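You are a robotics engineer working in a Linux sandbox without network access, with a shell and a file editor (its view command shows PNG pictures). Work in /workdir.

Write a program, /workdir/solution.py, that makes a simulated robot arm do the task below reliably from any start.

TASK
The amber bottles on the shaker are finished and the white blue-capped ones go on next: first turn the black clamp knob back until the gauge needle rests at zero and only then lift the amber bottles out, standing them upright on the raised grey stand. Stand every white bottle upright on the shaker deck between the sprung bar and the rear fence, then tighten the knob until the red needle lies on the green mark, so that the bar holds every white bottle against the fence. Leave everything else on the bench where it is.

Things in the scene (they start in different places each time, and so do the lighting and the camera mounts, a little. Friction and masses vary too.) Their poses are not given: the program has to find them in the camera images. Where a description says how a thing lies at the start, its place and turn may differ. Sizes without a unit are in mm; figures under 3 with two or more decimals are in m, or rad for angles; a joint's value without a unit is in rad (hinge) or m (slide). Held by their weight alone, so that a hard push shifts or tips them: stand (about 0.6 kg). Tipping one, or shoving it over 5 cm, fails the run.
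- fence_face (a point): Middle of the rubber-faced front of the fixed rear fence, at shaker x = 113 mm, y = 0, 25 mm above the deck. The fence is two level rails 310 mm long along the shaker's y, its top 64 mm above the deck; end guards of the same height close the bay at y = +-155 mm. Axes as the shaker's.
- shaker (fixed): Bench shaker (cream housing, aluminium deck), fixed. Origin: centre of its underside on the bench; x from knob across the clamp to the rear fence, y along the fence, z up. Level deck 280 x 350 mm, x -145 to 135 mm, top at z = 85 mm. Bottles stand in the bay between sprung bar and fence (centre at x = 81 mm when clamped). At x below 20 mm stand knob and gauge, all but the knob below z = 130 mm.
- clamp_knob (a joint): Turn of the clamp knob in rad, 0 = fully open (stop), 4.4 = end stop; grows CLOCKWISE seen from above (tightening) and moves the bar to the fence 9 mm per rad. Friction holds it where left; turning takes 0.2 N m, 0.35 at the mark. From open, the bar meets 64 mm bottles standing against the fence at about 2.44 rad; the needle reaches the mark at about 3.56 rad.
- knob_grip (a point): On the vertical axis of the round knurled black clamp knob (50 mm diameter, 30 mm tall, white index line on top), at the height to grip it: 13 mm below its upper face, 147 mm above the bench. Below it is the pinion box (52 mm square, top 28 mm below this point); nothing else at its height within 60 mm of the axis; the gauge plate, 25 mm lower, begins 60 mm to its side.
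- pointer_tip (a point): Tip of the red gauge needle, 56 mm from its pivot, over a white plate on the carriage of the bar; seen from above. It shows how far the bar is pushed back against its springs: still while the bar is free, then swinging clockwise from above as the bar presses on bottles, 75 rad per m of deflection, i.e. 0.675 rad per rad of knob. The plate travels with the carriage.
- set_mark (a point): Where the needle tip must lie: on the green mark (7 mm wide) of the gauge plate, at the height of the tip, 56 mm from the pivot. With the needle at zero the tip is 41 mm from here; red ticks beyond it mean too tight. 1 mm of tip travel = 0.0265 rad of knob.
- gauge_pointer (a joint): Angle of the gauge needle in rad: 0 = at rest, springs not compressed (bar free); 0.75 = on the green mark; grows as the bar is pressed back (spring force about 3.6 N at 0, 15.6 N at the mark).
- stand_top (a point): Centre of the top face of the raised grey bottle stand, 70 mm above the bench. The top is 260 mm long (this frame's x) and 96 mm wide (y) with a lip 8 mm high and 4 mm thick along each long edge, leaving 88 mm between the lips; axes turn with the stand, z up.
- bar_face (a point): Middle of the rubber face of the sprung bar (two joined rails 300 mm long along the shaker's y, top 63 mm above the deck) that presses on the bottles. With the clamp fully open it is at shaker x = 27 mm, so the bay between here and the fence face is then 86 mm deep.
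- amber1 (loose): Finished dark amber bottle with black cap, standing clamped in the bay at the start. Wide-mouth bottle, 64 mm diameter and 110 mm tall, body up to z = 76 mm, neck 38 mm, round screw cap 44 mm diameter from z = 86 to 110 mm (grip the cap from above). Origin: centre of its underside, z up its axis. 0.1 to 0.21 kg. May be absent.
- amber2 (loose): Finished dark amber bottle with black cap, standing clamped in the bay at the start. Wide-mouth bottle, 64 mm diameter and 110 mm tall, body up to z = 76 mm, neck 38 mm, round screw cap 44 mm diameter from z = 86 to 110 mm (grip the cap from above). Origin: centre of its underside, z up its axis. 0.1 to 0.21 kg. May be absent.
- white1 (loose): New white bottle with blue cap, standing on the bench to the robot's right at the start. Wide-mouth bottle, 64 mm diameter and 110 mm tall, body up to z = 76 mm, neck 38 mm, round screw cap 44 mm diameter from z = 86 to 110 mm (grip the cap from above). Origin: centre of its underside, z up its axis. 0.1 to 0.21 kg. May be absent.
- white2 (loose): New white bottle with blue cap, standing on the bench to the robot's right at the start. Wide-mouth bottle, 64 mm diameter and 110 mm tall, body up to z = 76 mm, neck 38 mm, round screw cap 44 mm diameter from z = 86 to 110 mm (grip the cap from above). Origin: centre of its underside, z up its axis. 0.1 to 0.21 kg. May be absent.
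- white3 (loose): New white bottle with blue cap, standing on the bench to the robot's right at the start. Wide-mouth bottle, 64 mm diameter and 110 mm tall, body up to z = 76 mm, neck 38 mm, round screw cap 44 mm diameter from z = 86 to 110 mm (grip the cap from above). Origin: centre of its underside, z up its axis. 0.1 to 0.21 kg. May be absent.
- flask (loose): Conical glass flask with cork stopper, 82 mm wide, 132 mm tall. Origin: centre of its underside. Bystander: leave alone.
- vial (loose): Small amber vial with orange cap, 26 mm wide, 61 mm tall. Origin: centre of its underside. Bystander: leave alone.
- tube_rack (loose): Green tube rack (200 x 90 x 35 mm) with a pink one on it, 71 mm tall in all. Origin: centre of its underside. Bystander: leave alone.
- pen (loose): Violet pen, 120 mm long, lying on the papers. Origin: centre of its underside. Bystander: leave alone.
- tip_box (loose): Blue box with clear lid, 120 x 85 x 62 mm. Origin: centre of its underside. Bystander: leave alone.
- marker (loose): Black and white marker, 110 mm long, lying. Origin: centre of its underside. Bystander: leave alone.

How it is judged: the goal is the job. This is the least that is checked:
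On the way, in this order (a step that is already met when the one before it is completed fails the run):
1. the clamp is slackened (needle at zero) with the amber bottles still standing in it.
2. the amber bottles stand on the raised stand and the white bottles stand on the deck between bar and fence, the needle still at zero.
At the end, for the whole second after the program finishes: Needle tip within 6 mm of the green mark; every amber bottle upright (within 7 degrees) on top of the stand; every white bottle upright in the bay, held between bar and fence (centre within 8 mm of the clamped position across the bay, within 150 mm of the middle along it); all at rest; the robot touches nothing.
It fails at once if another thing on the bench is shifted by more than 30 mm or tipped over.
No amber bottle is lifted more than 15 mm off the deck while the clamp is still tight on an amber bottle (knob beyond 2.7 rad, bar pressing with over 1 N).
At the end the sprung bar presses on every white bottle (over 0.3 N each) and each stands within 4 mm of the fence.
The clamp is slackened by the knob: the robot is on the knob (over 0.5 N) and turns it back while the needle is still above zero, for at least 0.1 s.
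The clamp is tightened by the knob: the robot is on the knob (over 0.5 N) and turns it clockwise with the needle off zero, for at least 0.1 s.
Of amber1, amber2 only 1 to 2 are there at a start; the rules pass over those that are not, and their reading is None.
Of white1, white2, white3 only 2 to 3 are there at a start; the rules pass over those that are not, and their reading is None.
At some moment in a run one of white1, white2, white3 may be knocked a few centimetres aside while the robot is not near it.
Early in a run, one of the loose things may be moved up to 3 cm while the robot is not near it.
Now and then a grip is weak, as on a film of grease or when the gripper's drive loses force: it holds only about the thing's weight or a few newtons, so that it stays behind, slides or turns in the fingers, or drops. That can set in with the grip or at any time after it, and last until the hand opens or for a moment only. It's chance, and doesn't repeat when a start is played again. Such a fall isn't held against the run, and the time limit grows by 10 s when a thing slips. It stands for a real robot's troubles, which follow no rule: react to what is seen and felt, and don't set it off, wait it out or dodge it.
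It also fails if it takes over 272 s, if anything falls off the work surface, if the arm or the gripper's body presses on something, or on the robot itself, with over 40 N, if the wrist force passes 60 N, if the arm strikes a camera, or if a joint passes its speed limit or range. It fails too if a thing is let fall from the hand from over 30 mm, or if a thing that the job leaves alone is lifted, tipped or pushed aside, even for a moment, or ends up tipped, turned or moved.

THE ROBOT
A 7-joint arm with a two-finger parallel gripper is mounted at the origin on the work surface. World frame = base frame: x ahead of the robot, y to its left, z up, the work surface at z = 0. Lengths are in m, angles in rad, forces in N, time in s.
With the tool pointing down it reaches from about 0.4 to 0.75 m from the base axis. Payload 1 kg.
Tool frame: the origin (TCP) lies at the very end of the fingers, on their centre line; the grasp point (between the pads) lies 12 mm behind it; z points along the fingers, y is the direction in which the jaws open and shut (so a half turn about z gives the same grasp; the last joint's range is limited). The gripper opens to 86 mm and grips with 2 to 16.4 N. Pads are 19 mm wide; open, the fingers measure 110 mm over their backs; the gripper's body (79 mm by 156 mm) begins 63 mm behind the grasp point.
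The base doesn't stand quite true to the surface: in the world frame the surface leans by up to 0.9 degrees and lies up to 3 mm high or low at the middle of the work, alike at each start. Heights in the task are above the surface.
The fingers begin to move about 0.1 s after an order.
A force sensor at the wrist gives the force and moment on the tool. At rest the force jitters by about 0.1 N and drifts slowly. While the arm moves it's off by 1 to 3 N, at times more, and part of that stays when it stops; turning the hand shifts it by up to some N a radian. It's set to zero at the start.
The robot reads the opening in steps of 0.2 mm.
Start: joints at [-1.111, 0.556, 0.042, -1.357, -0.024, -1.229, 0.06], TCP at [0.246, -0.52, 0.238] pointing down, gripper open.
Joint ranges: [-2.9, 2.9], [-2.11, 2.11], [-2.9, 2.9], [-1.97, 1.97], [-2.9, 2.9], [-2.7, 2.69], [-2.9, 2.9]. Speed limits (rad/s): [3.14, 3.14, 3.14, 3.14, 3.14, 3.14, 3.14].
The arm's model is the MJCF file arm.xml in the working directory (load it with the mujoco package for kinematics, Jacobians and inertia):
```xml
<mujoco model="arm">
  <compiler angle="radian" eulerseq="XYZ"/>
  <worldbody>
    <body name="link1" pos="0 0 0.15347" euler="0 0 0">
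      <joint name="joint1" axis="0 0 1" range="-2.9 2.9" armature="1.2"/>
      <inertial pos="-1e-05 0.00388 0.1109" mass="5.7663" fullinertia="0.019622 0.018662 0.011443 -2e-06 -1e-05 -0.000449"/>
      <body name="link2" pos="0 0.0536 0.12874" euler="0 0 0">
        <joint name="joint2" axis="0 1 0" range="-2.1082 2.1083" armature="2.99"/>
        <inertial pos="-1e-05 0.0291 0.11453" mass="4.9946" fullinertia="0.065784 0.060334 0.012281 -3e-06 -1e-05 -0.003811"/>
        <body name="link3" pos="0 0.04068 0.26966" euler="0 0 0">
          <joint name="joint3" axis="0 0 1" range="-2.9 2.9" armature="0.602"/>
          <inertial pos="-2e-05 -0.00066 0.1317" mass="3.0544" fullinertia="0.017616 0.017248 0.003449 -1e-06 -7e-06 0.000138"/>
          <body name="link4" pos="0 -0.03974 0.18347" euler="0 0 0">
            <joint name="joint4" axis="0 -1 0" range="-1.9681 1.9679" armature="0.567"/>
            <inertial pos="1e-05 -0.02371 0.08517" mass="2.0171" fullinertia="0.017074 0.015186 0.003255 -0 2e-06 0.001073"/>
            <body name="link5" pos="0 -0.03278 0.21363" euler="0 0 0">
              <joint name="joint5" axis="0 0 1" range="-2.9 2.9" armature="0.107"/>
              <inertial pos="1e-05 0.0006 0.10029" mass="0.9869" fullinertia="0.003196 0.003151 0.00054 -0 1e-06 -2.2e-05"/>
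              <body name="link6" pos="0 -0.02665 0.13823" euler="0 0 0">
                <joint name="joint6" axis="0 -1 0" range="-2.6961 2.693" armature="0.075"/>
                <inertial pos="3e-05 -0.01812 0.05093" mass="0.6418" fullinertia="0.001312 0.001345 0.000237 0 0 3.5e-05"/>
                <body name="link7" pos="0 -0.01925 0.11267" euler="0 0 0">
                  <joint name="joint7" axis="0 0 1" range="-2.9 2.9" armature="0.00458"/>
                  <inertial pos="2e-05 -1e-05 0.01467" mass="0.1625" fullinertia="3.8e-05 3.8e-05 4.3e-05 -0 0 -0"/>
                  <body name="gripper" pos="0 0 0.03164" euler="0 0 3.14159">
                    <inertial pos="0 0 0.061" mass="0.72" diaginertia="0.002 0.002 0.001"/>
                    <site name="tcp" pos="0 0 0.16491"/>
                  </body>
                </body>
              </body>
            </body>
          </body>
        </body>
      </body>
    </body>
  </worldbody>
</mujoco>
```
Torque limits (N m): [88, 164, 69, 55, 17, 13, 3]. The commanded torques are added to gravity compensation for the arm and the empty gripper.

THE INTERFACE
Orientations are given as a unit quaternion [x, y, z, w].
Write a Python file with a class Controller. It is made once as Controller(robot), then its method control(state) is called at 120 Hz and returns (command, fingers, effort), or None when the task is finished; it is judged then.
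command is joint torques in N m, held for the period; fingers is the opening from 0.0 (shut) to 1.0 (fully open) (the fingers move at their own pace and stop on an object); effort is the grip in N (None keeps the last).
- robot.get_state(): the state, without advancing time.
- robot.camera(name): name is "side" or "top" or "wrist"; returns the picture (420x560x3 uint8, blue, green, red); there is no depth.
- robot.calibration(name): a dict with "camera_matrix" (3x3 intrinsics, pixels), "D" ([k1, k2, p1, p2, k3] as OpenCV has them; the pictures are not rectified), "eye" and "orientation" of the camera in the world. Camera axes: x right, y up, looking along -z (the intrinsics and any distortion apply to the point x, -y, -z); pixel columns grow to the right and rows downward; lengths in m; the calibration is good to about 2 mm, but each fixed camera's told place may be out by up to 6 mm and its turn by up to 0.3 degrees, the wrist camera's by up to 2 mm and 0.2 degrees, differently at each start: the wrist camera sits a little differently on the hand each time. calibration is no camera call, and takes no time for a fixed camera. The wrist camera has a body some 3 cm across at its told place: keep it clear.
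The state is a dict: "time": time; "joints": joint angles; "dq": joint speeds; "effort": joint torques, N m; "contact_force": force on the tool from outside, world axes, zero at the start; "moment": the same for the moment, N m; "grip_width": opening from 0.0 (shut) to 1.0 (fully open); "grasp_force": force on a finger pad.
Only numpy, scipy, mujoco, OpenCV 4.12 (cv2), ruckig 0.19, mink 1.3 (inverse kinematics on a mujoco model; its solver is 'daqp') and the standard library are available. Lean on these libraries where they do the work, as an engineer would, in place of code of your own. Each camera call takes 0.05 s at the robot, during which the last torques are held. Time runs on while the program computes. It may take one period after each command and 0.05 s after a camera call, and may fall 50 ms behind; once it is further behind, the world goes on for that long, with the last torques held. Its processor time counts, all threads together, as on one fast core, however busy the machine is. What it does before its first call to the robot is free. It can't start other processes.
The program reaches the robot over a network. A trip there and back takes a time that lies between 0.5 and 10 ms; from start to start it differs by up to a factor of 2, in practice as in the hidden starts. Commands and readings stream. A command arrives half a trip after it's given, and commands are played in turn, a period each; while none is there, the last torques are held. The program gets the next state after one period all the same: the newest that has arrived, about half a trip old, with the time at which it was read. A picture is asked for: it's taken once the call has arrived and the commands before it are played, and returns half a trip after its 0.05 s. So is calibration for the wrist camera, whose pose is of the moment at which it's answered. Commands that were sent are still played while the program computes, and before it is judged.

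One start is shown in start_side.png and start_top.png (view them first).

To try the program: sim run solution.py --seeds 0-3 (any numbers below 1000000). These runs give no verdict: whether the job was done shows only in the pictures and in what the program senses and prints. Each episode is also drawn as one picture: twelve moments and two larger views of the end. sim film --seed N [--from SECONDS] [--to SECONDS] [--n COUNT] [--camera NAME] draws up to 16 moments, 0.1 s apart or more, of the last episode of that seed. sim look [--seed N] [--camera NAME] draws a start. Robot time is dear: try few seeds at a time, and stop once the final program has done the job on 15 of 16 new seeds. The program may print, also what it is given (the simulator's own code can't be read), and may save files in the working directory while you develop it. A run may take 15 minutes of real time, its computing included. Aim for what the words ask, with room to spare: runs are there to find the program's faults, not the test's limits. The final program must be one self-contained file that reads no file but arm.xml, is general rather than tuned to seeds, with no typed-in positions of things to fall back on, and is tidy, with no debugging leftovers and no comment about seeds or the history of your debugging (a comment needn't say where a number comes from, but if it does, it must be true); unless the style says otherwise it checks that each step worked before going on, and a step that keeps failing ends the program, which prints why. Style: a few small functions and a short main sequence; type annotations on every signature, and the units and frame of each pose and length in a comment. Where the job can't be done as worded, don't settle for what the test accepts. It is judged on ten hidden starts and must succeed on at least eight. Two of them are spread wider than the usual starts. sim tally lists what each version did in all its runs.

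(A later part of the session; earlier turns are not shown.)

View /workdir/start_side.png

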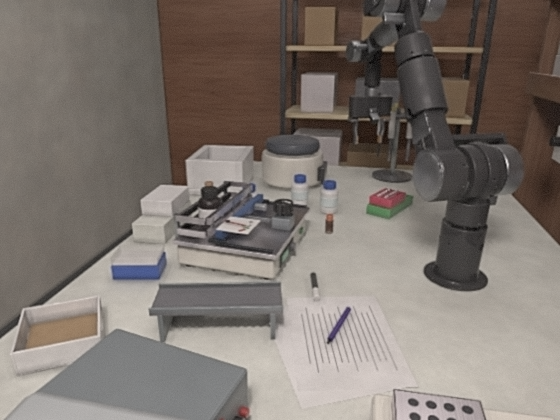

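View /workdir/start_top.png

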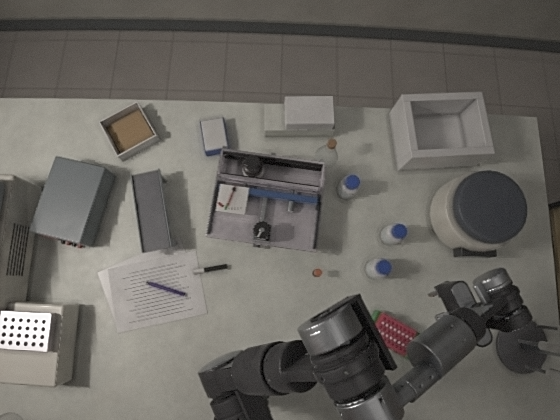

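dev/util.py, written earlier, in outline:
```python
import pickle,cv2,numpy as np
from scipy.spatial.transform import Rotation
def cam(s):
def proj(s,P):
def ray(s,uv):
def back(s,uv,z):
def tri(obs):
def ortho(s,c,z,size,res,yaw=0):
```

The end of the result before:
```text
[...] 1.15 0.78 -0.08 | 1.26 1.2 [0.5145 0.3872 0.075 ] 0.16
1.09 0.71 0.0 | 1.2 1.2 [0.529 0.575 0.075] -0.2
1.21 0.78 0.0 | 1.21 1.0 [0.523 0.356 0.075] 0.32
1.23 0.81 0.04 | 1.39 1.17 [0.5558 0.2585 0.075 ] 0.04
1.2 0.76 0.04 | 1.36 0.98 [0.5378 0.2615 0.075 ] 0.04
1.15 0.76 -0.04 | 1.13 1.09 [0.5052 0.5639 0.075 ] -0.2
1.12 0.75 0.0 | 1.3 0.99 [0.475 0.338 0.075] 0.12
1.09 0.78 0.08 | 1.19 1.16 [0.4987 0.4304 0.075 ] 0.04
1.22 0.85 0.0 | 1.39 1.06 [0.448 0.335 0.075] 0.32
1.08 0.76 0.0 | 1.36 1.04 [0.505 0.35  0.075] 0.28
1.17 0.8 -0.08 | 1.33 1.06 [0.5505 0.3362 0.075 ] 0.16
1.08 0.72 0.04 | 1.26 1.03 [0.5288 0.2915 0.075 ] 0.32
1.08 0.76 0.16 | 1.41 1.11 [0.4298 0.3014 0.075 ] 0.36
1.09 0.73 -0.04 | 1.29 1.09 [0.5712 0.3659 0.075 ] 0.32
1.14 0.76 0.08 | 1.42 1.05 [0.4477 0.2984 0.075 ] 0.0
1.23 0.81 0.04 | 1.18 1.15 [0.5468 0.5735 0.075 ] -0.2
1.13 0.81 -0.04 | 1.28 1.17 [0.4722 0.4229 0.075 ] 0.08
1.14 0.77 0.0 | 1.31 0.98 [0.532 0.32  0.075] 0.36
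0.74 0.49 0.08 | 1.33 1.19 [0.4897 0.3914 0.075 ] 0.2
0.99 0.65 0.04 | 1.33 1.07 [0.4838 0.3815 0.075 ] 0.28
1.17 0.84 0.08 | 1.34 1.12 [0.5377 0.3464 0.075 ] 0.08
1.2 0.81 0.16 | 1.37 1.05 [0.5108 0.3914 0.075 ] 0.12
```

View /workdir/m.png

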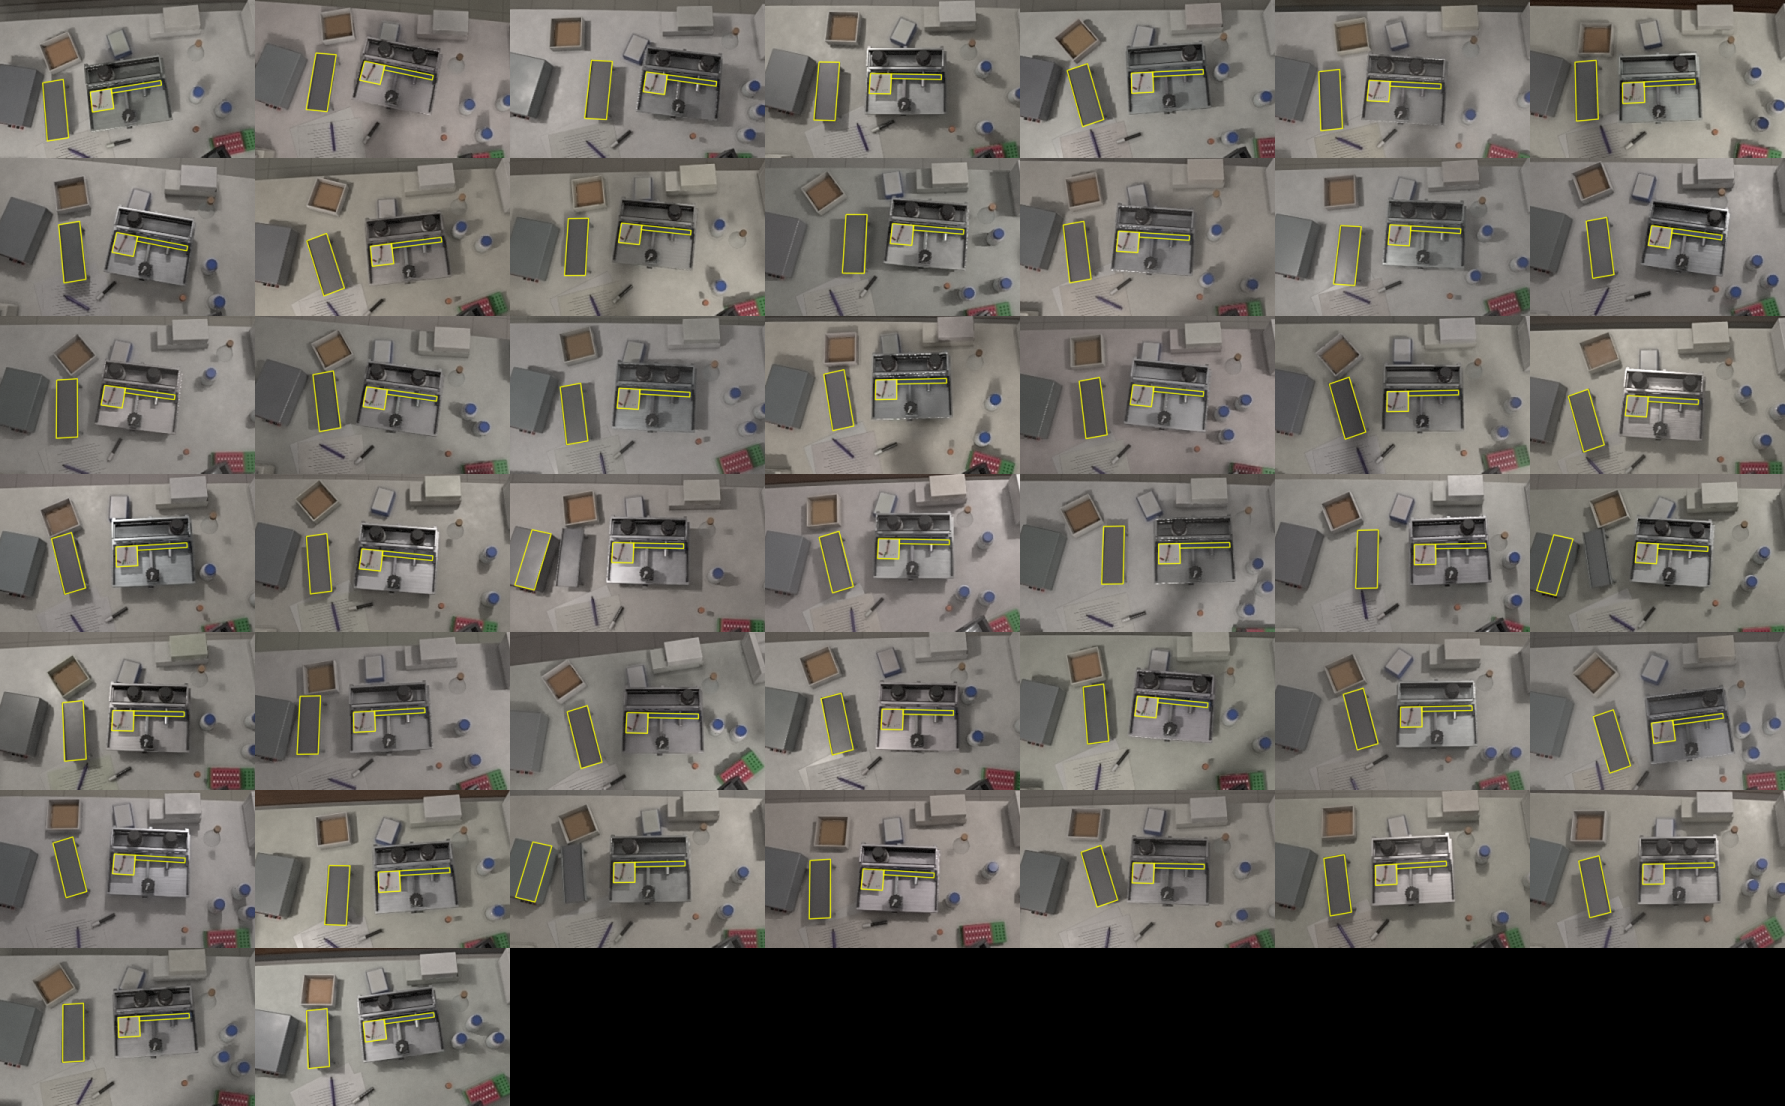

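```bash
cd /workdir; cat > solution.py <<'E'
"""Change the bottles on a bench shaker: slacken the clamp, swap amber for white, tighten it.

Units: m, rad, N, s. Points are in the world (robot base) frame unless a comment says otherwise.
A yaw is a turn about world z. Steps that move the arm are generators that yield once a period.
"""
from __future__ import annotations

from dataclasses import dataclass
from typing import Any, Callable, Generator, Iterable, Sequence

import cv2
import mink
import mujoco
import numpy as np
import ruckig
from scipy.spatial.transform import Rotation

Array = np.ndarray
Steps = Generator[None, None, Any]

PERIOD = 1 / 120  # s
TRIES = 4  # attempts at a step before the program gives up

# Joint servo: N m/rad, N m s/rad, and the Coulomb friction that is fed forward, N m.
STIFFNESS = np.array([750, 1600, 350, 400, 50, 50, 3.5])
DAMPING = np.array([58, 120, 21, 25, 3.0, 2.8, 0.14])
FRICTION = np.array([3.3, 7.5, 2.0, 2.5, 0.5, 0.5, 0.13])

# Hand, m and N.
FULL_OPENING, CLEAR_OPENING, GRIP = 0.086, 0.072, 16.4

# Bottle, m above its underside.
BOTTLE_TOP, BOTTLE_GRIP = 0.110, 0.086
CAP_DIAMETER = 0.044

# Shaker frame (centre of its underside, x from the knob to the fence), m.
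DECK_Z, PLATE_Z, KNOB_TOP_Z, KNOB_GRIP_Z = 0.085, 0.122, 0.160, 0.136
KNOB_X, CLAMPED_X, BAY_X = -0.111, 0.081, 0.073
CARRIAGE_OPEN_X, PLATE_X, PLATE_Y = -0.021, -0.033, 0.105  # PLATE_X is from the carriage
CARRY_Z, LOOK_Z = 0.262, 0.255  # TCP heights that clear everything, with and without a bottle

# Clamp: knob angles in rad, m of carriage per rad of knob, rad of needle per rad of knob.
KNOB_OPEN, KNOB_MARK, CARRIAGE_RATE, NEEDLE_RATE = 0.12, 3.56, 0.009, 0.675
NEEDLE_LENGTH, NEEDLE_MARK = 0.056, 0.75  # m; rad from zero to the green mark

STAND_Z, LIP_Z = 0.070, 0.078  # m above the bench


class Failure(Exception):
    """A step has failed for good; the message says why."""


def turned(yaw: float) -> Array:
    """Rotation matrix for a yaw."""
    return Rotation.from_euler("z", yaw).as_matrix()


@dataclass
class Frame:
    """A level frame: origin in the world, m, and yaw, rad."""
    origin: Array
    yaw: float

    def at(self, x: float, y: float, z: float) -> Array:
        """World position of a point given in this frame."""
        return self.origin + turned(self.yaw) @ [x, y, z]

    def local(self, point: Array) -> Array:
        """Position in this frame of a world point."""
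        return (point - self.origin) @ turned(self.yaw)


# ---------------------------------------------------------------- seeing

@dataclass
class View:
    """A picture with its camera: eye in the world, m; axes are OpenCV's camera axes in the world."""
    image: Array
    matrix: Array
    distortion: Array
    eye: Array
    axes: Array

    def plan(self, centre: Array, half: int, step: float) -> Array:
        """The level plane through centre as seen from above; rows along x, columns along y, step m apart."""
        matrix = self.matrix.astype(float)
        corner = centre - [half * step, half * step, 0] - self.eye
        plane_to_camera = self.axes.T @ np.column_stack([[0, step, 0], [step, 0, 0], corner])
        maps = cv2.initUndistortRectifyMap(matrix, self.distortion, np.linalg.inv(plane_to_camera), np.eye(3),
                                           (2 * half + 1, 2 * half + 1), cv2.CV_32FC1)
        return cv2.remap(self.image, *maps, cv2.INTER_LINEAR, borderMode=cv2.BORDER_REPLICATE).astype(np.float32)


def blue(plan: Array) -> Array:
    """How blue each pixel is, 0 to 1."""
    b, _, r = cv2.split(plan)
    return np.clip(((b - r) / (b + r + 20) - 0.02) / 0.1, 0, 1)


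def black(plan: Array) -> Array:
    """How black each pixel is, 0 to 1."""
    return np.clip((105 - plan.max(axis=2)) / 25, 0, 1) * (1 - blue(plan))


def gradient(plan: Array) -> Array:
    """Relative change of each colour per pixel, as x + iy."""
    level = np.log(cv2.GaussianBlur(plan, (0, 0), 0.7) + 15)
    return cv2.Sobel(level, -1, 0, 1, scale=1 / 8) + 1j * cv2.Sobel(level, -1, 1, 0, scale=1 / 8)


def plain(plan: Array) -> Array:
    """How free of edges each pixel is."""
    return 1.5 / (1 + (np.abs(gradient(plan)) ** 2).mean(axis=2) / 0.02 ** 2)


@dataclass
class Shape:
    """A flat outline to look for, and the paint that fills its first part.

    A part is (x, y, diameter) or (x, y, length, width), m, in the shape's own frame.
    """
    paint: Callable[[Array], Array]
    parts: Sequence[tuple[float, ...]]

    def features(self, plan: Array) -> Array:
        """Per pixel: the edge direction (angle doubled, so contrast may go either way) and the paint."""
        slope = gradient(plan)
        power = (np.abs(slope) ** 2).mean(axis=2)
        edge = (slope ** 2).mean(axis=2) / (power + 0.015 * np.sqrt(power) + 0.015 ** 2)
        return np.dstack([edge.real, edge.imag, self.paint(plan)]).astype(np.float32)

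    def template(self, yaw: float, step: float) -> Array:
        """Weights for the features: a full outline scores 1 and full paint 0.5 more."""
        half = int(max(np.hypot(abs(p[0]) + p[2] / 2, abs(p[1]) + p[-1] / 2) for p in self.parts) / step) + 3
        grid = np.dstack(np.mgrid[-half:half + 1, -half:half + 1]) @ turned(yaw)[:2, :2]
        edges, weights, fills = [], [], []
        for part in self.parts:
            offset, size = grid - np.array(part[:2]) / step, np.array(part[2:]) / step
            if len(size) == 1:
                outside, share = np.linalg.norm(offset, axis=2) - size / 2, 1
            else:
                beyond = np.abs(offset) - size / 2
                outside, share = beyond.max(axis=2), np.sqrt(size / size.max())[beyond.argmax(axis=2)]
            along_x, along_y = np.gradient(outside)
            weights.append(share * np.exp(-outside ** 2 / 0.7))
            edges.append((along_x + 1j * along_y) ** 2 * weights[-1])
            fills.append(outside < -0.14 * size.min())
        edge = sum(edges) / np.sum(weights)
        return np.dstack([edge.real, edge.imag, 0.5 * fills[0] / fills[0].sum()]).astype(np.float32)


CARRIAGE = Shape(blue, [(0, -0.045, 0.020, 0.212), (PLATE_X, PLATE_Y, 0.086, 0.090)])
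KNOB = Shape(black, [(0, 0, 0.050), (0, 0, 0.014)])
STAND = Shape(plain, [(0, 0, 0.260, 0.096), (0, 0, 0.260, 0.088)])
BLACK_CAP = Shape(black, [(0, 0, CAP_DIAMETER)])
BLUE_CAP = Shape(blue, [(0, 0, CAP_DIAMETER)])


def find_all(views: Sequence[View], shape: Shape, near: Array, reach: float, step: float,
             yaws: Iterable[float] = (0.0,), count: int = 1) -> list[tuple[float, Frame]]:
    """The best few (score, pose) of a shape at the height of near and within reach of it, to step m."""
    templates = {yaw: shape.template(yaw, step) for yaw in yaws}
    margin = round(reach / step)
    half = margin + len(next(iter(templates.values()))) // 2
    features = np.mean([shape.features(view.plan(near, half, step)) for view in views], axis=0)
    scores = np.array([cv2.matchTemplate(features, t, cv2.TM_CCORR) for t in templates.values()])
    found = []
    for _ in range(count):
        k, i, j = np.unravel_index(scores.argmax(), scores.shape)
        found.append((float(scores[k, i, j]), Frame(near + [(i - margin) * step, (j - margin) * step, 0], list(templates)[k])))
        rows, columns = np.ogrid[:scores.shape[1], :scores.shape[2]]
        scores[:, np.hypot(rows - i, columns - j) * step < 0.055] = -1
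    return found


def find(name: str, views: Sequence[View], shape: Shape, near: Array, reach: float, step: float,
         yaws: Iterable[float] = (0.0,), least: float = 0.6) -> Frame:
    """The pose of a thing that has to be there."""
    score, pose = find_all(views, shape, near, reach, step, yaws)[0]
    if score < least:
        raise Failure(f"cannot see the {name}")
    return pose


def find_height(views: Sequence[View], shape: Shape, near: Frame, rises: Iterable[float]) -> Frame:
    """The pose of a shape at whichever of the rises (m above near) the views agree on best."""
    fits = [find_all(views, shape, near.at(0, 0, rise), 0.012, 0.001, [near.yaw])[0] for rise in rises]
    return max(fits, key=lambda fit: fit[0])[1]


def fan(yaw: float, spread: float, step: float) -> Array:
    """Yaws to try on both sides of yaw."""
    return yaw + np.arange(-spread, spread + step / 2, step)


def knob_angle(view: View, shaker: Frame) -> float:
    """Clockwise turn of the knob from fully open, where its white line points along the shaker's x."""
    plan = view.plan(shaker.at(KNOB_X, 0, KNOB_TOP_Z), 50, 0.0005).mean(axis=2)
    spokes = cv2.warpPolar(plan, (50, 360), (50, 50), 50, cv2.INTER_LINEAR)[:, 22:42]
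    line = np.convolve(np.tile(np.median(spokes, axis=1), 3), np.hanning(21), "same")[360:720].argmax()
    return (shaker.yaw - (np.pi / 2 - np.radians(line)) + 1) % (2 * np.pi) - 1


def largest_patch(mask: Array, name: str) -> Array:
    """Pixels (row, column) of the largest connected patch of a mask."""
    count, labels, stats, _ = cv2.connectedComponentsWithStats(mask.astype(np.uint8))
    if count < 2 or stats[1:, cv2.CC_STAT_AREA].max() < 60:
        raise Failure(f"cannot see the {name}")
    return np.argwhere(labels == 1 + stats[1:, cv2.CC_STAT_AREA].argmax())


def needle_angle(view: View, plate: Frame) -> float:
    """Clockwise turn of the gauge needle from zero, read against the green mark."""
    step = 0.0005  # m per pixel
    b, g, r = cv2.split(cv2.GaussianBlur(view.plan(plate.origin, 120, step), (0, 0), 1))
    needle = largest_patch(r - g > 0.15 * (r + g) + 5, "needle") * step
    mark = largest_patch(g - np.maximum(r, b) > 0.1 * g + 3, "green mark").mean(axis=0) * step
    middle = needle.mean(axis=0)
    along = np.linalg.svd(needle - middle, full_matrices=False)[2][0]
    along *= -np.sign(along @ turned(plate.yaw)[:2, 0])
    pivot = middle + along * (((needle - middle) @ along).max() - NEEDLE_LENGTH)
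    return NEEDLE_MARK + float(np.angle(complex(*(mark - pivot)) / complex(*along)))


# ---------------------------------------------------------------- moving

def tool_axes(yaw: float) -> Array:
    """Axes of the tool pointing down, with its x (the wrist camera's side) at yaw."""
    return turned(yaw) @ np.diag([1.0, -1.0, -1.0])


class Arm:
    """Makes the TCP follow a goal (x, y, z, yaw) in the world, and works the hand and the cameras."""

    def __init__(self, robot: Any) -> None:
        self.model = mujoco.MjModel.from_xml_path("arm.xml")
        self.model.opt.gravity[:] = 0
        self.data = mujoco.MjData(self.model)
        self.reach = mink.FrameTask("tcp", "site", 1.0, 0.5, lm_damping=1e-3)
        self.swivel = mink.PostureTask(self.model, cost=[0, 0, 0.02, 0, 0, 0, 0], gain=0.04)
        self.limits = [mink.ConfigurationLimit(self.model, gain=0.1, min_distance_from_limits=0.03),
                       mink.VelocityLimit(self.model, {f"joint{n}": 2.2 for n in range(1, 8)})]
        self.robot = robot
        self.state = robot.get_state()
        self.reference = mink.Configuration(self.model, np.array(self.state["joints"]))
        tool = self.reference.get_transform_frame_to_world("tcp", "site")
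        axes = tool.rotation().as_matrix()
        self.goal = np.append(tool.translation(), np.arctan2(axes[1, 0], axes[0, 0]))
        self.lean = Rotation.from_matrix(axes @ tool_axes(self.goal[3]).T).as_rotvec()  # fades out at the start
        self.camera = tool.inverse().apply(np.array(robot.calibration("wrist")["eye"]))  # tool frame, m
        self.camera_error = np.zeros(3)  # tool frame, m: true place of the wrist camera less its told place
        self.speed, self.acceleration, self.integral = np.zeros((3, 7))
        self.force, self.moment = np.zeros((2, 3))  # smoothed wrist readings, world axes
        self.opening = CLEAR_OPENING
        self.resting = False

    @property
    def width(self) -> float:
        """Gap between the pads, m."""
        return self.state["grip_width"] * FULL_OPENING

    def sense(self, state: dict[str, Any]) -> None:
        """Take in the newest readings."""
        self.state = state
        self.force += 0.25 * (state["contact_force"] - self.force)
        self.moment += 0.25 * (state["moment"] - self.moment)

    def torques(self) -> Array:
        """Advance the joint reference toward the goal by one period and servo on it."""
        if self.resting:
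            self.integral[:] = 0
            return np.zeros(7)
        error = self.reference.q - self.state["joints"]
        self.lean *= 0.97
        axes = mink.SO3.exp(self.lean) @ mink.SO3.from_matrix(tool_axes(self.goal[3]))
        self.reach.set_target(mink.SE3.from_rotation_and_translation(axes, self.goal[:3]))
        # Near the base the elbow swings sideways, which keeps joint 4 off its limit.
        swivel = np.clip(7 * (0.53 - np.linalg.norm(self.goal[:3] + [0, 0, 0.027])), 0, 1)
        self.swivel.set_target(np.array([0, 0, -swivel, 0, 0, 0, 0]))
        speed = mink.solve_ik(self.reference, [self.reach, self.swivel], PERIOD, "daqp", 1e-6, limits=self.limits)
        self.reference.integrate_inplace(speed, PERIOD)
        self.acceleration += 0.5 * (np.clip((speed - self.speed) / PERIOD, -6, 6) - self.acceleration)
        self.speed = speed
        self.data.qpos[:], self.data.qvel[:], self.data.qacc[:] = self.reference.q, speed, self.acceleration
        mujoco.mj_inverse(self.model, self.data)
        self.integral = np.clip(self.integral + 3 * STIFFNESS * error * PERIOD, -2 * FRICTION - 0.3, 2 * FRICTION + 0.3)
        return (self.data.qfrc_inverse + FRICTION * np.tanh(speed / 0.015) + self.integral
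                + STIFFNESS * error + DAMPING * (speed - self.state["dq"]))

    def wait(self, seconds: float) -> Steps:
        """Hold still."""
        for _ in range(round(seconds / PERIOD)):
            yield

    def move(self, point: Array, yaw: float | None = None, speed: float = 0.35,
             until: Callable[[], bool] = lambda: False) -> Steps:
        """Move the TCP in a straight line at up to speed m/s; returns whether until() cut it short."""
        planner, order, step = ruckig.Ruckig(4, PERIOD), ruckig.InputParameter(4), ruckig.OutputParameter(4)
        order.current_position = list(self.goal)
        order.target_position = [*point, self.goal[3] if yaw is None else yaw]
        order.max_velocity, order.max_acceleration = [speed] * 3 + [1.4], [0.9] * 3 + [3.5]
        order.max_jerk = [5.0] * 3 + [20.0]
        order.synchronization = ruckig.Synchronization.Phase
        result, stopped = ruckig.Result.Working, False
        while result == ruckig.Result.Working:
            if not stopped and until():
                stopped = True
                order.control_interface, order.max_jerk = ruckig.ControlInterface.Velocity, [40.0] * 4
            result = planner.update(order, step)
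            self.goal += np.subtract(step.new_position, order.current_position)
            step.pass_to_input(order)
            yield
        return stopped

    def move_z(self, z: float, speed: float = 0.3, until: Callable[[], bool] = lambda: False) -> Steps:
        """Move straight up or down to height z."""
        return (yield from self.move(np.append(self.goal[:2], z), None, speed, until))

    def pushed_up(self, newtons: float) -> Callable[[], bool]:
        """A test for the upward force on the tool having grown by so much from now."""
        start = self.force[2]
        return lambda: self.force[2] - start > newtons

    def set_fingers(self, opening: float) -> Steps:
        """Move the fingers to an opening in m, or until they stop on something."""
        self.opening = opening
        yield from self.wait(0.2)
        before = np.inf
        while abs(self.width - before) > 0.0005:
            before = self.width
            yield from self.wait(0.1)

    def look(self, name: str = "wrist") -> Steps:
        """Take a View. The arm rests on its joint friction, so that it stays put during long computing."""
        yield from self.wait(0.25)
        self.resting = True
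        yield from self.wait(0.05)
        image, told = self.robot.camera(name), self.robot.calibration(name)
        eye = told["eye"] + (name == "wrist") * tool_axes(self.goal[3]) @ self.camera_error
        axes = Rotation.from_quat(told["orientation"]).as_matrix() @ np.diag([1, -1, -1])
        self.resting = False
        return View(image, np.array(told["camera_matrix"]), np.array(told["D"]), eye, axes)

    def look_from(self, point: Array, yaw: float) -> Steps:
        """Take a wrist View with the camera over point and the TCP at its height."""
        yield from self.move(point - tool_axes(yaw) @ (self.camera * [1, 1, 0]), yaw)
        return (yield from self.look())


# ---------------------------------------------------------------- the clamp

def locate_shaker(arm: Arm, top: View) -> Steps:
    """The shaker's Frame. Seeing the knob from two opposite hand turns also shows the wrist camera's error."""
    carriage = find("shaker", [top], CARRIAGE, np.array([0.58, 0, PLATE_Z]), 0.22, 0.004, fan(0, 0.6, 0.05))
    knob = carriage.at(KNOB_X - CARRIAGE_OPEN_X - KNOB_MARK * CARRIAGE_RATE, 0, KNOB_TOP_Z - PLATE_Z)
    above, views = np.append(knob[:2], LOOK_Z), []
    yield from arm.move_z(LOOK_Z + 0.03)
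    for yaw in (carriage.yaw - np.pi / 2, carriage.yaw + np.pi / 2):
        views.append((yield from arm.look_from(above, yaw)))
    pair = []
    for y in (0.06, -0.06):
        pair.append((yield from arm.look_from(carriage.at(0.03, y, LOOK_Z + 0.03 - PLATE_Z), carriage.yaw)))
    carriage = find("carriage", pair, CARRIAGE, carriage.origin, 0.025, 0.0015, fan(carriage.yaw, 0.08, 0.016))
    carriage = find_height(pair, CARRIAGE, carriage, np.arange(-0.009, 0.0091, 0.0015))
    knob[2] = carriage.origin[2] + KNOB_TOP_Z - PLATE_Z
    first, second = (find("knob", [view], KNOB, knob, 0.03, 0.0005).origin for view in views)
    arm.camera_error = (first - second) / 2 @ tool_axes(yaw)
    carriage = find("carriage", pair, CARRIAGE, carriage.origin, 0.005, 0.001, fan(carriage.yaw, 0.015, 0.003))
    return Frame(Frame((first + second) / 2, carriage.yaw).at(-KNOB_X, 0, -KNOB_TOP_Z), carriage.yaw)


def read_clamp(arm: Arm, shaker: Frame) -> Steps:
    """The angles of the knob and of the needle."""
    view = yield from arm.look_from(shaker.at(KNOB_X + 0.09, 0.05, LOOK_Z), shaker.yaw)
    knob = knob_angle(view, shaker)
    plate = shaker.at(CARRIAGE_OPEN_X + knob * CARRIAGE_RATE + PLATE_X, PLATE_Y, PLATE_Z + 0.002)
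    needle = needle_angle(view, Frame(plate, shaker.yaw))
    print(f"knob at {knob:.2f} rad, needle at {needle:.2f} rad")
    return knob, needle


def turn_knob(arm: Arm, shaker: Frame, clockwise: float) -> Steps:
    """Grip the knob, turn it by so many rad or until it resists, and let go."""
    grip = shaker.at(KNOB_X, 0, KNOB_GRIP_Z)
    yield from arm.move(grip + [0, 0, LOOK_Z - KNOB_GRIP_Z], shaker.yaw + clockwise / 2)
    if not (yield from arm.move_z(grip[2], 0.12, arm.pushed_up(10))):
        yield from arm.wait(0.2)
        free_force, free_moment = arm.force.copy(), arm.moment[2]

        def give_way() -> bool:
            side = (arm.force - free_force)[:2]
            arm.goal[:2] += 0.002 * PERIOD * side * max(0, 1 - 4 / (np.linalg.norm(side) + 1e-9))
            return abs(arm.moment[2] - free_moment) > 0.7

        yield from arm.set_fingers(0)
        yield from arm.move(grip, shaker.yaw - clockwise / 2, until=give_way)
        yield from arm.wait(0.3)
        yield from arm.set_fingers(CLEAR_OPENING)
    yield from arm.move_z(shaker.origin[2] + LOOK_Z)


def slacken(arm: Arm, shaker: Frame) -> Steps:
    """Turn the knob back until the needle rests at zero and the bay is wide open."""
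    for attempt in range(TRIES + 1):
        knob, needle = yield from read_clamp(arm, shaker)
        if knob < KNOB_OPEN + 0.25 and abs(needle) < 0.1:
            return
        if attempt < TRIES:
            yield from turn_knob(arm, shaker, KNOB_OPEN - knob)
    raise Failure("the clamp does not open")


def tighten(arm: Arm, shaker: Frame) -> Steps:
    """Turn the knob until the needle lies on the green mark."""
    for attempt in range(TRIES + 1):
        knob, needle = yield from read_clamp(arm, shaker)
        if abs(needle - NEEDLE_MARK) * NEEDLE_LENGTH < 0.002:
            return
        if attempt < TRIES:
            yield from turn_knob(arm, shaker, (NEEDLE_MARK - needle) / NEEDLE_RATE if needle > 0.1 else KNOB_MARK - knob)
    raise Failure("the needle does not come to the green mark")


# ---------------------------------------------------------------- the bottles

def locate_stand(arm: Arm, top: View, shaker: Frame) -> Steps:
    """The Frame of the stand's top, searched for to the left of the shaker."""
    near = shaker.at(-0.02, 0.37, LIP_Z)
    view = yield from arm.look_from(near + [0, 0.05, 0.25], shaker.yaw + np.pi / 2)
    stand = find("stand", [top, view], STAND, near, 0.16, 0.004, fan(0, 0.8, 0.05))
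    view = yield from arm.look_from(stand.at(0, 0.02, LOOK_Z + 0.02 - LIP_Z), stand.yaw + np.pi / 2)
    stand = find("stand", [view], STAND, stand.origin, 0.02, 0.001, fan(stand.yaw, 0.06, 0.01))
    return Frame(stand.at(0, 0, STAND_Z - LIP_Z), stand.yaw)


def caps_in_bay(arm: Arm, shaker: Frame, cap: Shape) -> Steps:
    """The tops of the bottles with such a cap that stand in the bay, from left to right."""
    view = yield from arm.look_from(shaker.at(CLAMPED_X + 0.01, 0, LOOK_Z + 0.045), shaker.yaw)
    fits = find_all([view], cap, shaker.at(CLAMPED_X, 0, DECK_Z + BOTTLE_TOP), 0.135, 0.001, count=6)
    caps = [pose.origin for score, pose in fits if score > 0.9 and abs(shaker.local(pose.origin)[0] - BAY_X) < 0.02]
    return sorted(caps, key=lambda point: -shaker.local(point)[1])


def carry(arm: Arm, cap: Array, yaw: float, route: Sequence[Array], spot: Frame, height: float) -> Steps:
    """Take the bottle with its top at cap along the route and stand it on spot; returns whether it got there."""
    def lost() -> bool:
        return arm.width < CAP_DIAMETER - 0.008

    yield from arm.move(np.append(cap[:2], arm.goal[2]), yaw)
    if (yield from arm.move_z(cap[2] - BOTTLE_TOP + BOTTLE_GRIP, 0.15, arm.pushed_up(10))):
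        return False
    yield from arm.wait(0.15)
    yield from arm.set_fingers(0)
    for point in [cap, *route, spot.origin]:
        if (yield from arm.move(np.append(point[:2], height), spot.yaw if point is spot.origin else None, 0.3, lost)):
            return False
    yield from arm.wait(0.1)
    hit = arm.pushed_up(8)
    if (yield from arm.move_z(spot.origin[2] + BOTTLE_GRIP + 0.028, 0.15, lambda: lost() or hit())):
        return False
    yield from arm.wait(0.2)
    yield from arm.move_z(spot.origin[2] + BOTTLE_GRIP - 0.012, 0.025, arm.pushed_up(4))
    print("  touch", arm.goal[2] - spot.origin[2] - BOTTLE_GRIP, arm.width)
    return not lost()


def transfer(arm: Arm, shaker: Frame, shape: Shape, cap: Array, route: Sequence[Array], spot: Frame) -> Steps:
    """Move one bottle."""
    yaw = shaker.yaw + np.pi / 2
    for _ in range(TRIES):
        view = yield from arm.look_from(np.append(cap[:2], shaker.origin[2] + LOOK_Z), yaw)
        cap = find("bottle", [view], shape, cap, 0.05, 0.0007, least=0.9).origin
        print("  cap", cap, shaker.local(cap))
        arrived = yield from carry(arm, cap, yaw, route, spot, shaker.origin[2] + CARRY_Z)
        where = arm.goal.copy()
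        yield from arm.set_fingers(CLEAR_OPENING)
        yield from arm.move_z(shaker.origin[2] + LOOK_Z)
        if arrived:
            view = yield from arm.look_from(np.append(spot.origin[:2], arm.goal[2]), spot.yaw)
            print("  placed", spot.local(find("bottle", [view], shape, spot.at(0, 0, BOTTLE_TOP), 0.03, 0.0007).origin))
            return
        print("LOST", arm.state["time"], where)
        yield from arm.look_from(np.append(where[:2], arm.goal[2]), yaw)
        cap = np.append(where[:2], cap[2])
    raise Failure("a bottle keeps slipping")


def job(arm: Arm) -> Steps:
    """The whole task."""
    top = yield from arm.look("top")
    shaker = yield from locate_shaker(arm, top)
    print(shaker, arm.camera_error)
    ambers = yield from caps_in_bay(arm, shaker, BLACK_CAP)
    yield from slacken(arm, shaker)
    stand = yield from locate_stand(arm, top, shaker)
    for cap, x in zip(ambers, (-0.05, 0.05)):
        yield from transfer(arm, shaker, BLACK_CAP, cap, [shaker.at(BAY_X, 0.21, 0)], Frame(stand.at(x, 0, 0), stand.yaw + np.pi / 2))
    top = yield from arm.look("top")
    fits = find_all([top], BLUE_CAP, shaker.at(-0.05, -0.4, BOTTLE_TOP), 0.25, 0.002, count=5)
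    whites = sorted((pose.origin for score, pose in fits if score > 1.0), key=lambda p: -shaker.local(p)[1])
    for cap, y in zip(whites, np.linspace(0.09, -0.09, len(whites))):
        yield from transfer(arm, shaker, BLUE_CAP, cap, [shaker.at(BAY_X, -0.21, 0)], Frame(shaker.at(BAY_X, y, DECK_Z), shaker.yaw + np.pi / 2))
    yield from tighten(arm, shaker)
    print([shaker.local(p) for p in (yield from caps_in_bay(arm, shaker, BLUE_CAP))])


class Controller:
    """Runs the job one control period at a time."""

    def __init__(self, robot: Any) -> None:
        self.arm = Arm(robot)
        self.steps = job(self.arm)

    def control(self, state: dict[str, Any]) -> tuple[Array, float, float] | None:
        """Joint torques, finger opening and grip for this period, or None at the end."""
        self.arm.sense(state)
        try:
            next(self.steps)
        except StopIteration:
            print("done")
            return None
        except Failure as failure:
            print(f"stopped: {failure}")
            return None
        return self.arm.torques(), self.arm.opening / FULL_OPENING, GRIP
E
cat > dev/tail.py <<'E'

import pickle, traceback
np.set_printoptions(precision=4,suppress=True,linewidth=200)
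_LOG=[];_VIEWS=[];_FITS=[];_NOW=[0]
_look=Arm.look
def _l(self,name="wrist"):
    v=yield from _look(self,name); v.n=len(_VIEWS); _VIEWS.append(dict(vars(v),name=name,t=self.state['time'],goal=self.goal.copy())); return v
Arm.look=_l
_fa=find_all
def find_all(views,shape,near,reach,step,*a,**k):
    r=_fa(views,shape,near,reach,step,*a,**k)
    _FITS.append(dict(t=_NOW[0],views=[v.n for v in views],shape=[n for n,o in globals().items() if o is shape][0],near=near.copy(),reach=reach,step=step,r=[(s,p.origin,p.yaw) for s,p in r])); return r
_print=print
def print(*a): _print(f"[{_NOW[0]:.1f}]",*a)
_C=Controller
class Controller(_C):
    def control(s,st):
        _NOW[0]=st['time']
        try: r=_C.control(s,st)
        except Exception: _print(traceback.format_exc()); r=None
        a=s.arm
        if r is None or st['time']>268:
            k=int(abs(_VIEWS[0]['eye'][0])*1e6); pickle.dump((_VIEWS,_FITS,np.array(_LOG,np.float32)),open(f'dev/logs/{k}.pkl','wb')); _print('log',k); return None
        _LOG.append(np.r_[st['time'],st['joints'],a.reference.q,r[0],a.goal[:4],st['contact_force'],st['moment'],a.width,st['grasp_force'],a.opening,st['dq']])
        return r
E
mkdir -p dev/logs; cat > dev/go.sh <<'E'
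cd /workdir; cat solution.py dev/tail.py > dev/run.py; sim run dev/run.py --seeds $1
E
cat > dev/off.py <<'E'
import sys; sys.path.insert(0,'/workdir'); sys.path.insert(0,'/workdir/dev')
from util import *
import solution as S
from solution import *
def toview(s):
    K,D,e,R=cam(s); return View(s['im'],K,D,e,R)
def load(k):
    V,F,L=pickle.load(open(f'/workdir/dev/logs/{k}.pkl','rb'))
    return [View(v['image'],v['matrix'],v['distortion'],v['eye'],v['axes']) for v in V],V,F,L
def tcp(Q):
    m=mujoco.MjModel.from_xml_path('/workdir/arm.xml');d=mujoco.MjData(m);o=[]
    for q in Q: d.qpos[:]=q;mujoco.mj_kinematics(m,d);o.append(d.site('tcp').xpos.copy())
    return np.array(o)
def show(k,a=0,b=999):
    _,_,_,L=load(k); L=L[(L[:,0]>a)&(L[:,0]<b)]; t=L[:,0]
    plot([('goal',L[:,22:25]),('perr',L[:,22:25]-tcp(L[:,1:8])),('qerr',L[:,8:15]-L[:,1:8]),('q',L[:,1:8]),('F',L[:,26:29]),('M',L[:,29:32]),('w',L[:,[32,34]]),('grasp',L[:,33])],t,'/workdir/m.png',w=1800)
def sheet(k,idx=None,cols=6,sc=0.6):
    vs,V,F,L=load(k); ims=[]
    for n in (idx or range(len(vs))):
        v=vs[n]; im=v.image.copy()
        last={}
        for f in F:
            if n in f['views']: last[f['shape']]=f
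        for f in last.values():
            for sc_,o,yaw in f['r']:
                for p in getattr(S,f['shape']).parts:
                    P=np.array([[np.cos(a),np.sin(a)] for a in np.linspace(0,6.283,40)])*p[2]/2 if len(p)==3 else np.array([[1,1],[1,-1],[-1,-1],[-1,1]])*p[2:]/2
                    P=np.c_[P+p[:2],np.zeros(len(P))]@turned(yaw).T+o
                    uv=cv2.projectPoints((P-v.eye)@v.axes,np.zeros(3),np.zeros(3),v.matrix,v.distortion)[0]
                    cv2.polylines(im,[np.clip(uv*16,-1e5,1e5).astype(np.int32)],True,(0,255,255),1,cv2.LINE_AA,4)
                cv2.putText(im,f'{sc_:.2f}',tuple(int(x) for x in np.clip(uv[0,0],-999,999)),0,0.6,(0,255,0),2)
        cv2.putText(im,f"{n} t={V[n]['t']:.1f}",(5,410),0,0.8,(0,255,255),2)
        ims.append(cv2.resize(im,None,fx=sc,fy=sc,interpolation=cv2.INTER_AREA))
    ims+=[ims[0]*0]*(-len(ims)%cols)
    cv2.imwrite('/workdir/m2.png',np.vstack([np.hstack(ims[i:i+cols]) for i in range(0,len(ims),cols)]))
E
cd dev; python -c "
from off import *
import time
sh,L=pickle.load(open('e1_298146.pkl','rb')); v=[toview(s) for s in sh]
t=time.process_time()
c=find('s',[v[0]],CARRIAGE,np.array([0.58,0,PLATE_Z]),0.22,0.004,fan(0,0.6,0.05));print(c,time.process_time()-t)
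c=find('c',[v[3],v[5]],CARRIAGE,c.origin,0.025,0.0015,fan(c.yaw,0.08,0.016));print(c,time.process_time()-t)
c=find_height([v[3],v[5]],CARRIAGE,c,np.arange(-0.009,0.0091,0.0015));print(c,time.process_time()-t)
s=Frame(Frame(np.array([0.4595,-0.003,0.164]),-0.117).at(0.111,0,-0.16),-0.117)
for i in (3,4,6,7):
    k=knob_angle(v[i],s);print(k,needle_angle(v[i],Frame(s.at(CARRIAGE_OPEN_X+k*CARRIAGE_RATE+PLATE_X,PLATE_Y,0.124),s.yaw)),find_all([v[i]],KNOB,s.at(KNOB_X,0,0.16),0.03,0.0005))
print(find_all([v[0],v[9]],STAND,s.at(-0.02,0.37,LIP_Z),0.16,0.004,fan(0,0.8,0.05),2),time.process_time()-t)
print(find_all([v[0]],BLUE_CAP,s.at(-0.05,-0.4,0.11),0.25,0.002,count=5))
print(find_all([v[5]],BLACK_CAP,s.at(0.081,0,0.195),0.135,0.001,count=5))
"
```

```text
Frame(origin=array([ 0.588, -0.016,  0.122]), yaw=np.float64(-0.09999999999999953)) 0.964803836
Frame(origin=array([ 0.579 , -0.0175,  0.122 ]), yaw=np.float64(-0.11599999999999953)) 1.605037025
Frame(origin=array([ 0.579 , -0.0175,  0.1235]), yaw=np.float64(-0.11599999999999953)) 3.8252470149999995
3.495831551628262 0.6775298165019719 [(0.7703642249107361, Frame(origin=array([ 0.4605, -0.005 ,  0.164 ]), yaw=0.0))]
3.478378259108319 0.679780664999988 [(0.808426022529602, Frame(origin=array([ 0.4595, -0.003 ,  0.164 ]), yaw=0.0))]
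3.3562052114687155 0.6734263625444674 [(0.7980723977088928, Frame(origin=array([ 0.4585, -0.0045,  0.164 ]), yaw=0.0))]
3.495831551628262 0.7104580278301635 [(0.7093650698661804, Frame(origin=array([ 0.462 , -0.0045,  0.164 ]), yaw=0.0))]
[(1.2930654287338257, Frame(origin=array([0.5371, 0.3418, 0.082 ]), yaw=np.float64(0.2500000000000009))), (0.8746174573898315, Frame(origin=array([0.5971, 0.3578, 0.082 ]), yaw=np.float64(0.2500000000000009)))] 4.8561028749999995
[(1.306243896484375, Frame(origin=array([ 0.4834, -0.2294,  0.114 ]), yaw=0.0)), (1.2774275541305542, Frame(origin=array([ 0.5994, -0.2934,  0.114 ]), yaw=0.0)), (1.2414171695709229, Frame(origin=array([ 0.3794, -0.2114,  0.114 ]), yaw=0.0)), (0.6383149027824402, Frame(origin=array([ 0.5694, -0.1634,  0.114 ]), yaw=0.0)), (0.41703853011131287, Frame(origin=array([ 0.3034, -0.6294,  0.114 ]), yaw=0.0))]
[(0.967318058013916, Frame(origin=array([ 0.6382, -0.1334,  0.199 ]), yaw=0.0)), (0.7839692831039429, Frame(origin=array([0.5202, 0.0006, 0.199 ]), yaw=0.0)), (0.6517953872680664, Frame(origin=array([ 0.6482, -0.0774,  0.199 ]), yaw=0.0)), (0.44420117139816284, Frame(origin=array([0.6482, 0.0116, 0.199 ]), yaw=0.0)), (0.4248637557029724, Frame(origin=array([ 0.5582, -0.1374,  0.199 ]), yaw=0.0))]
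```

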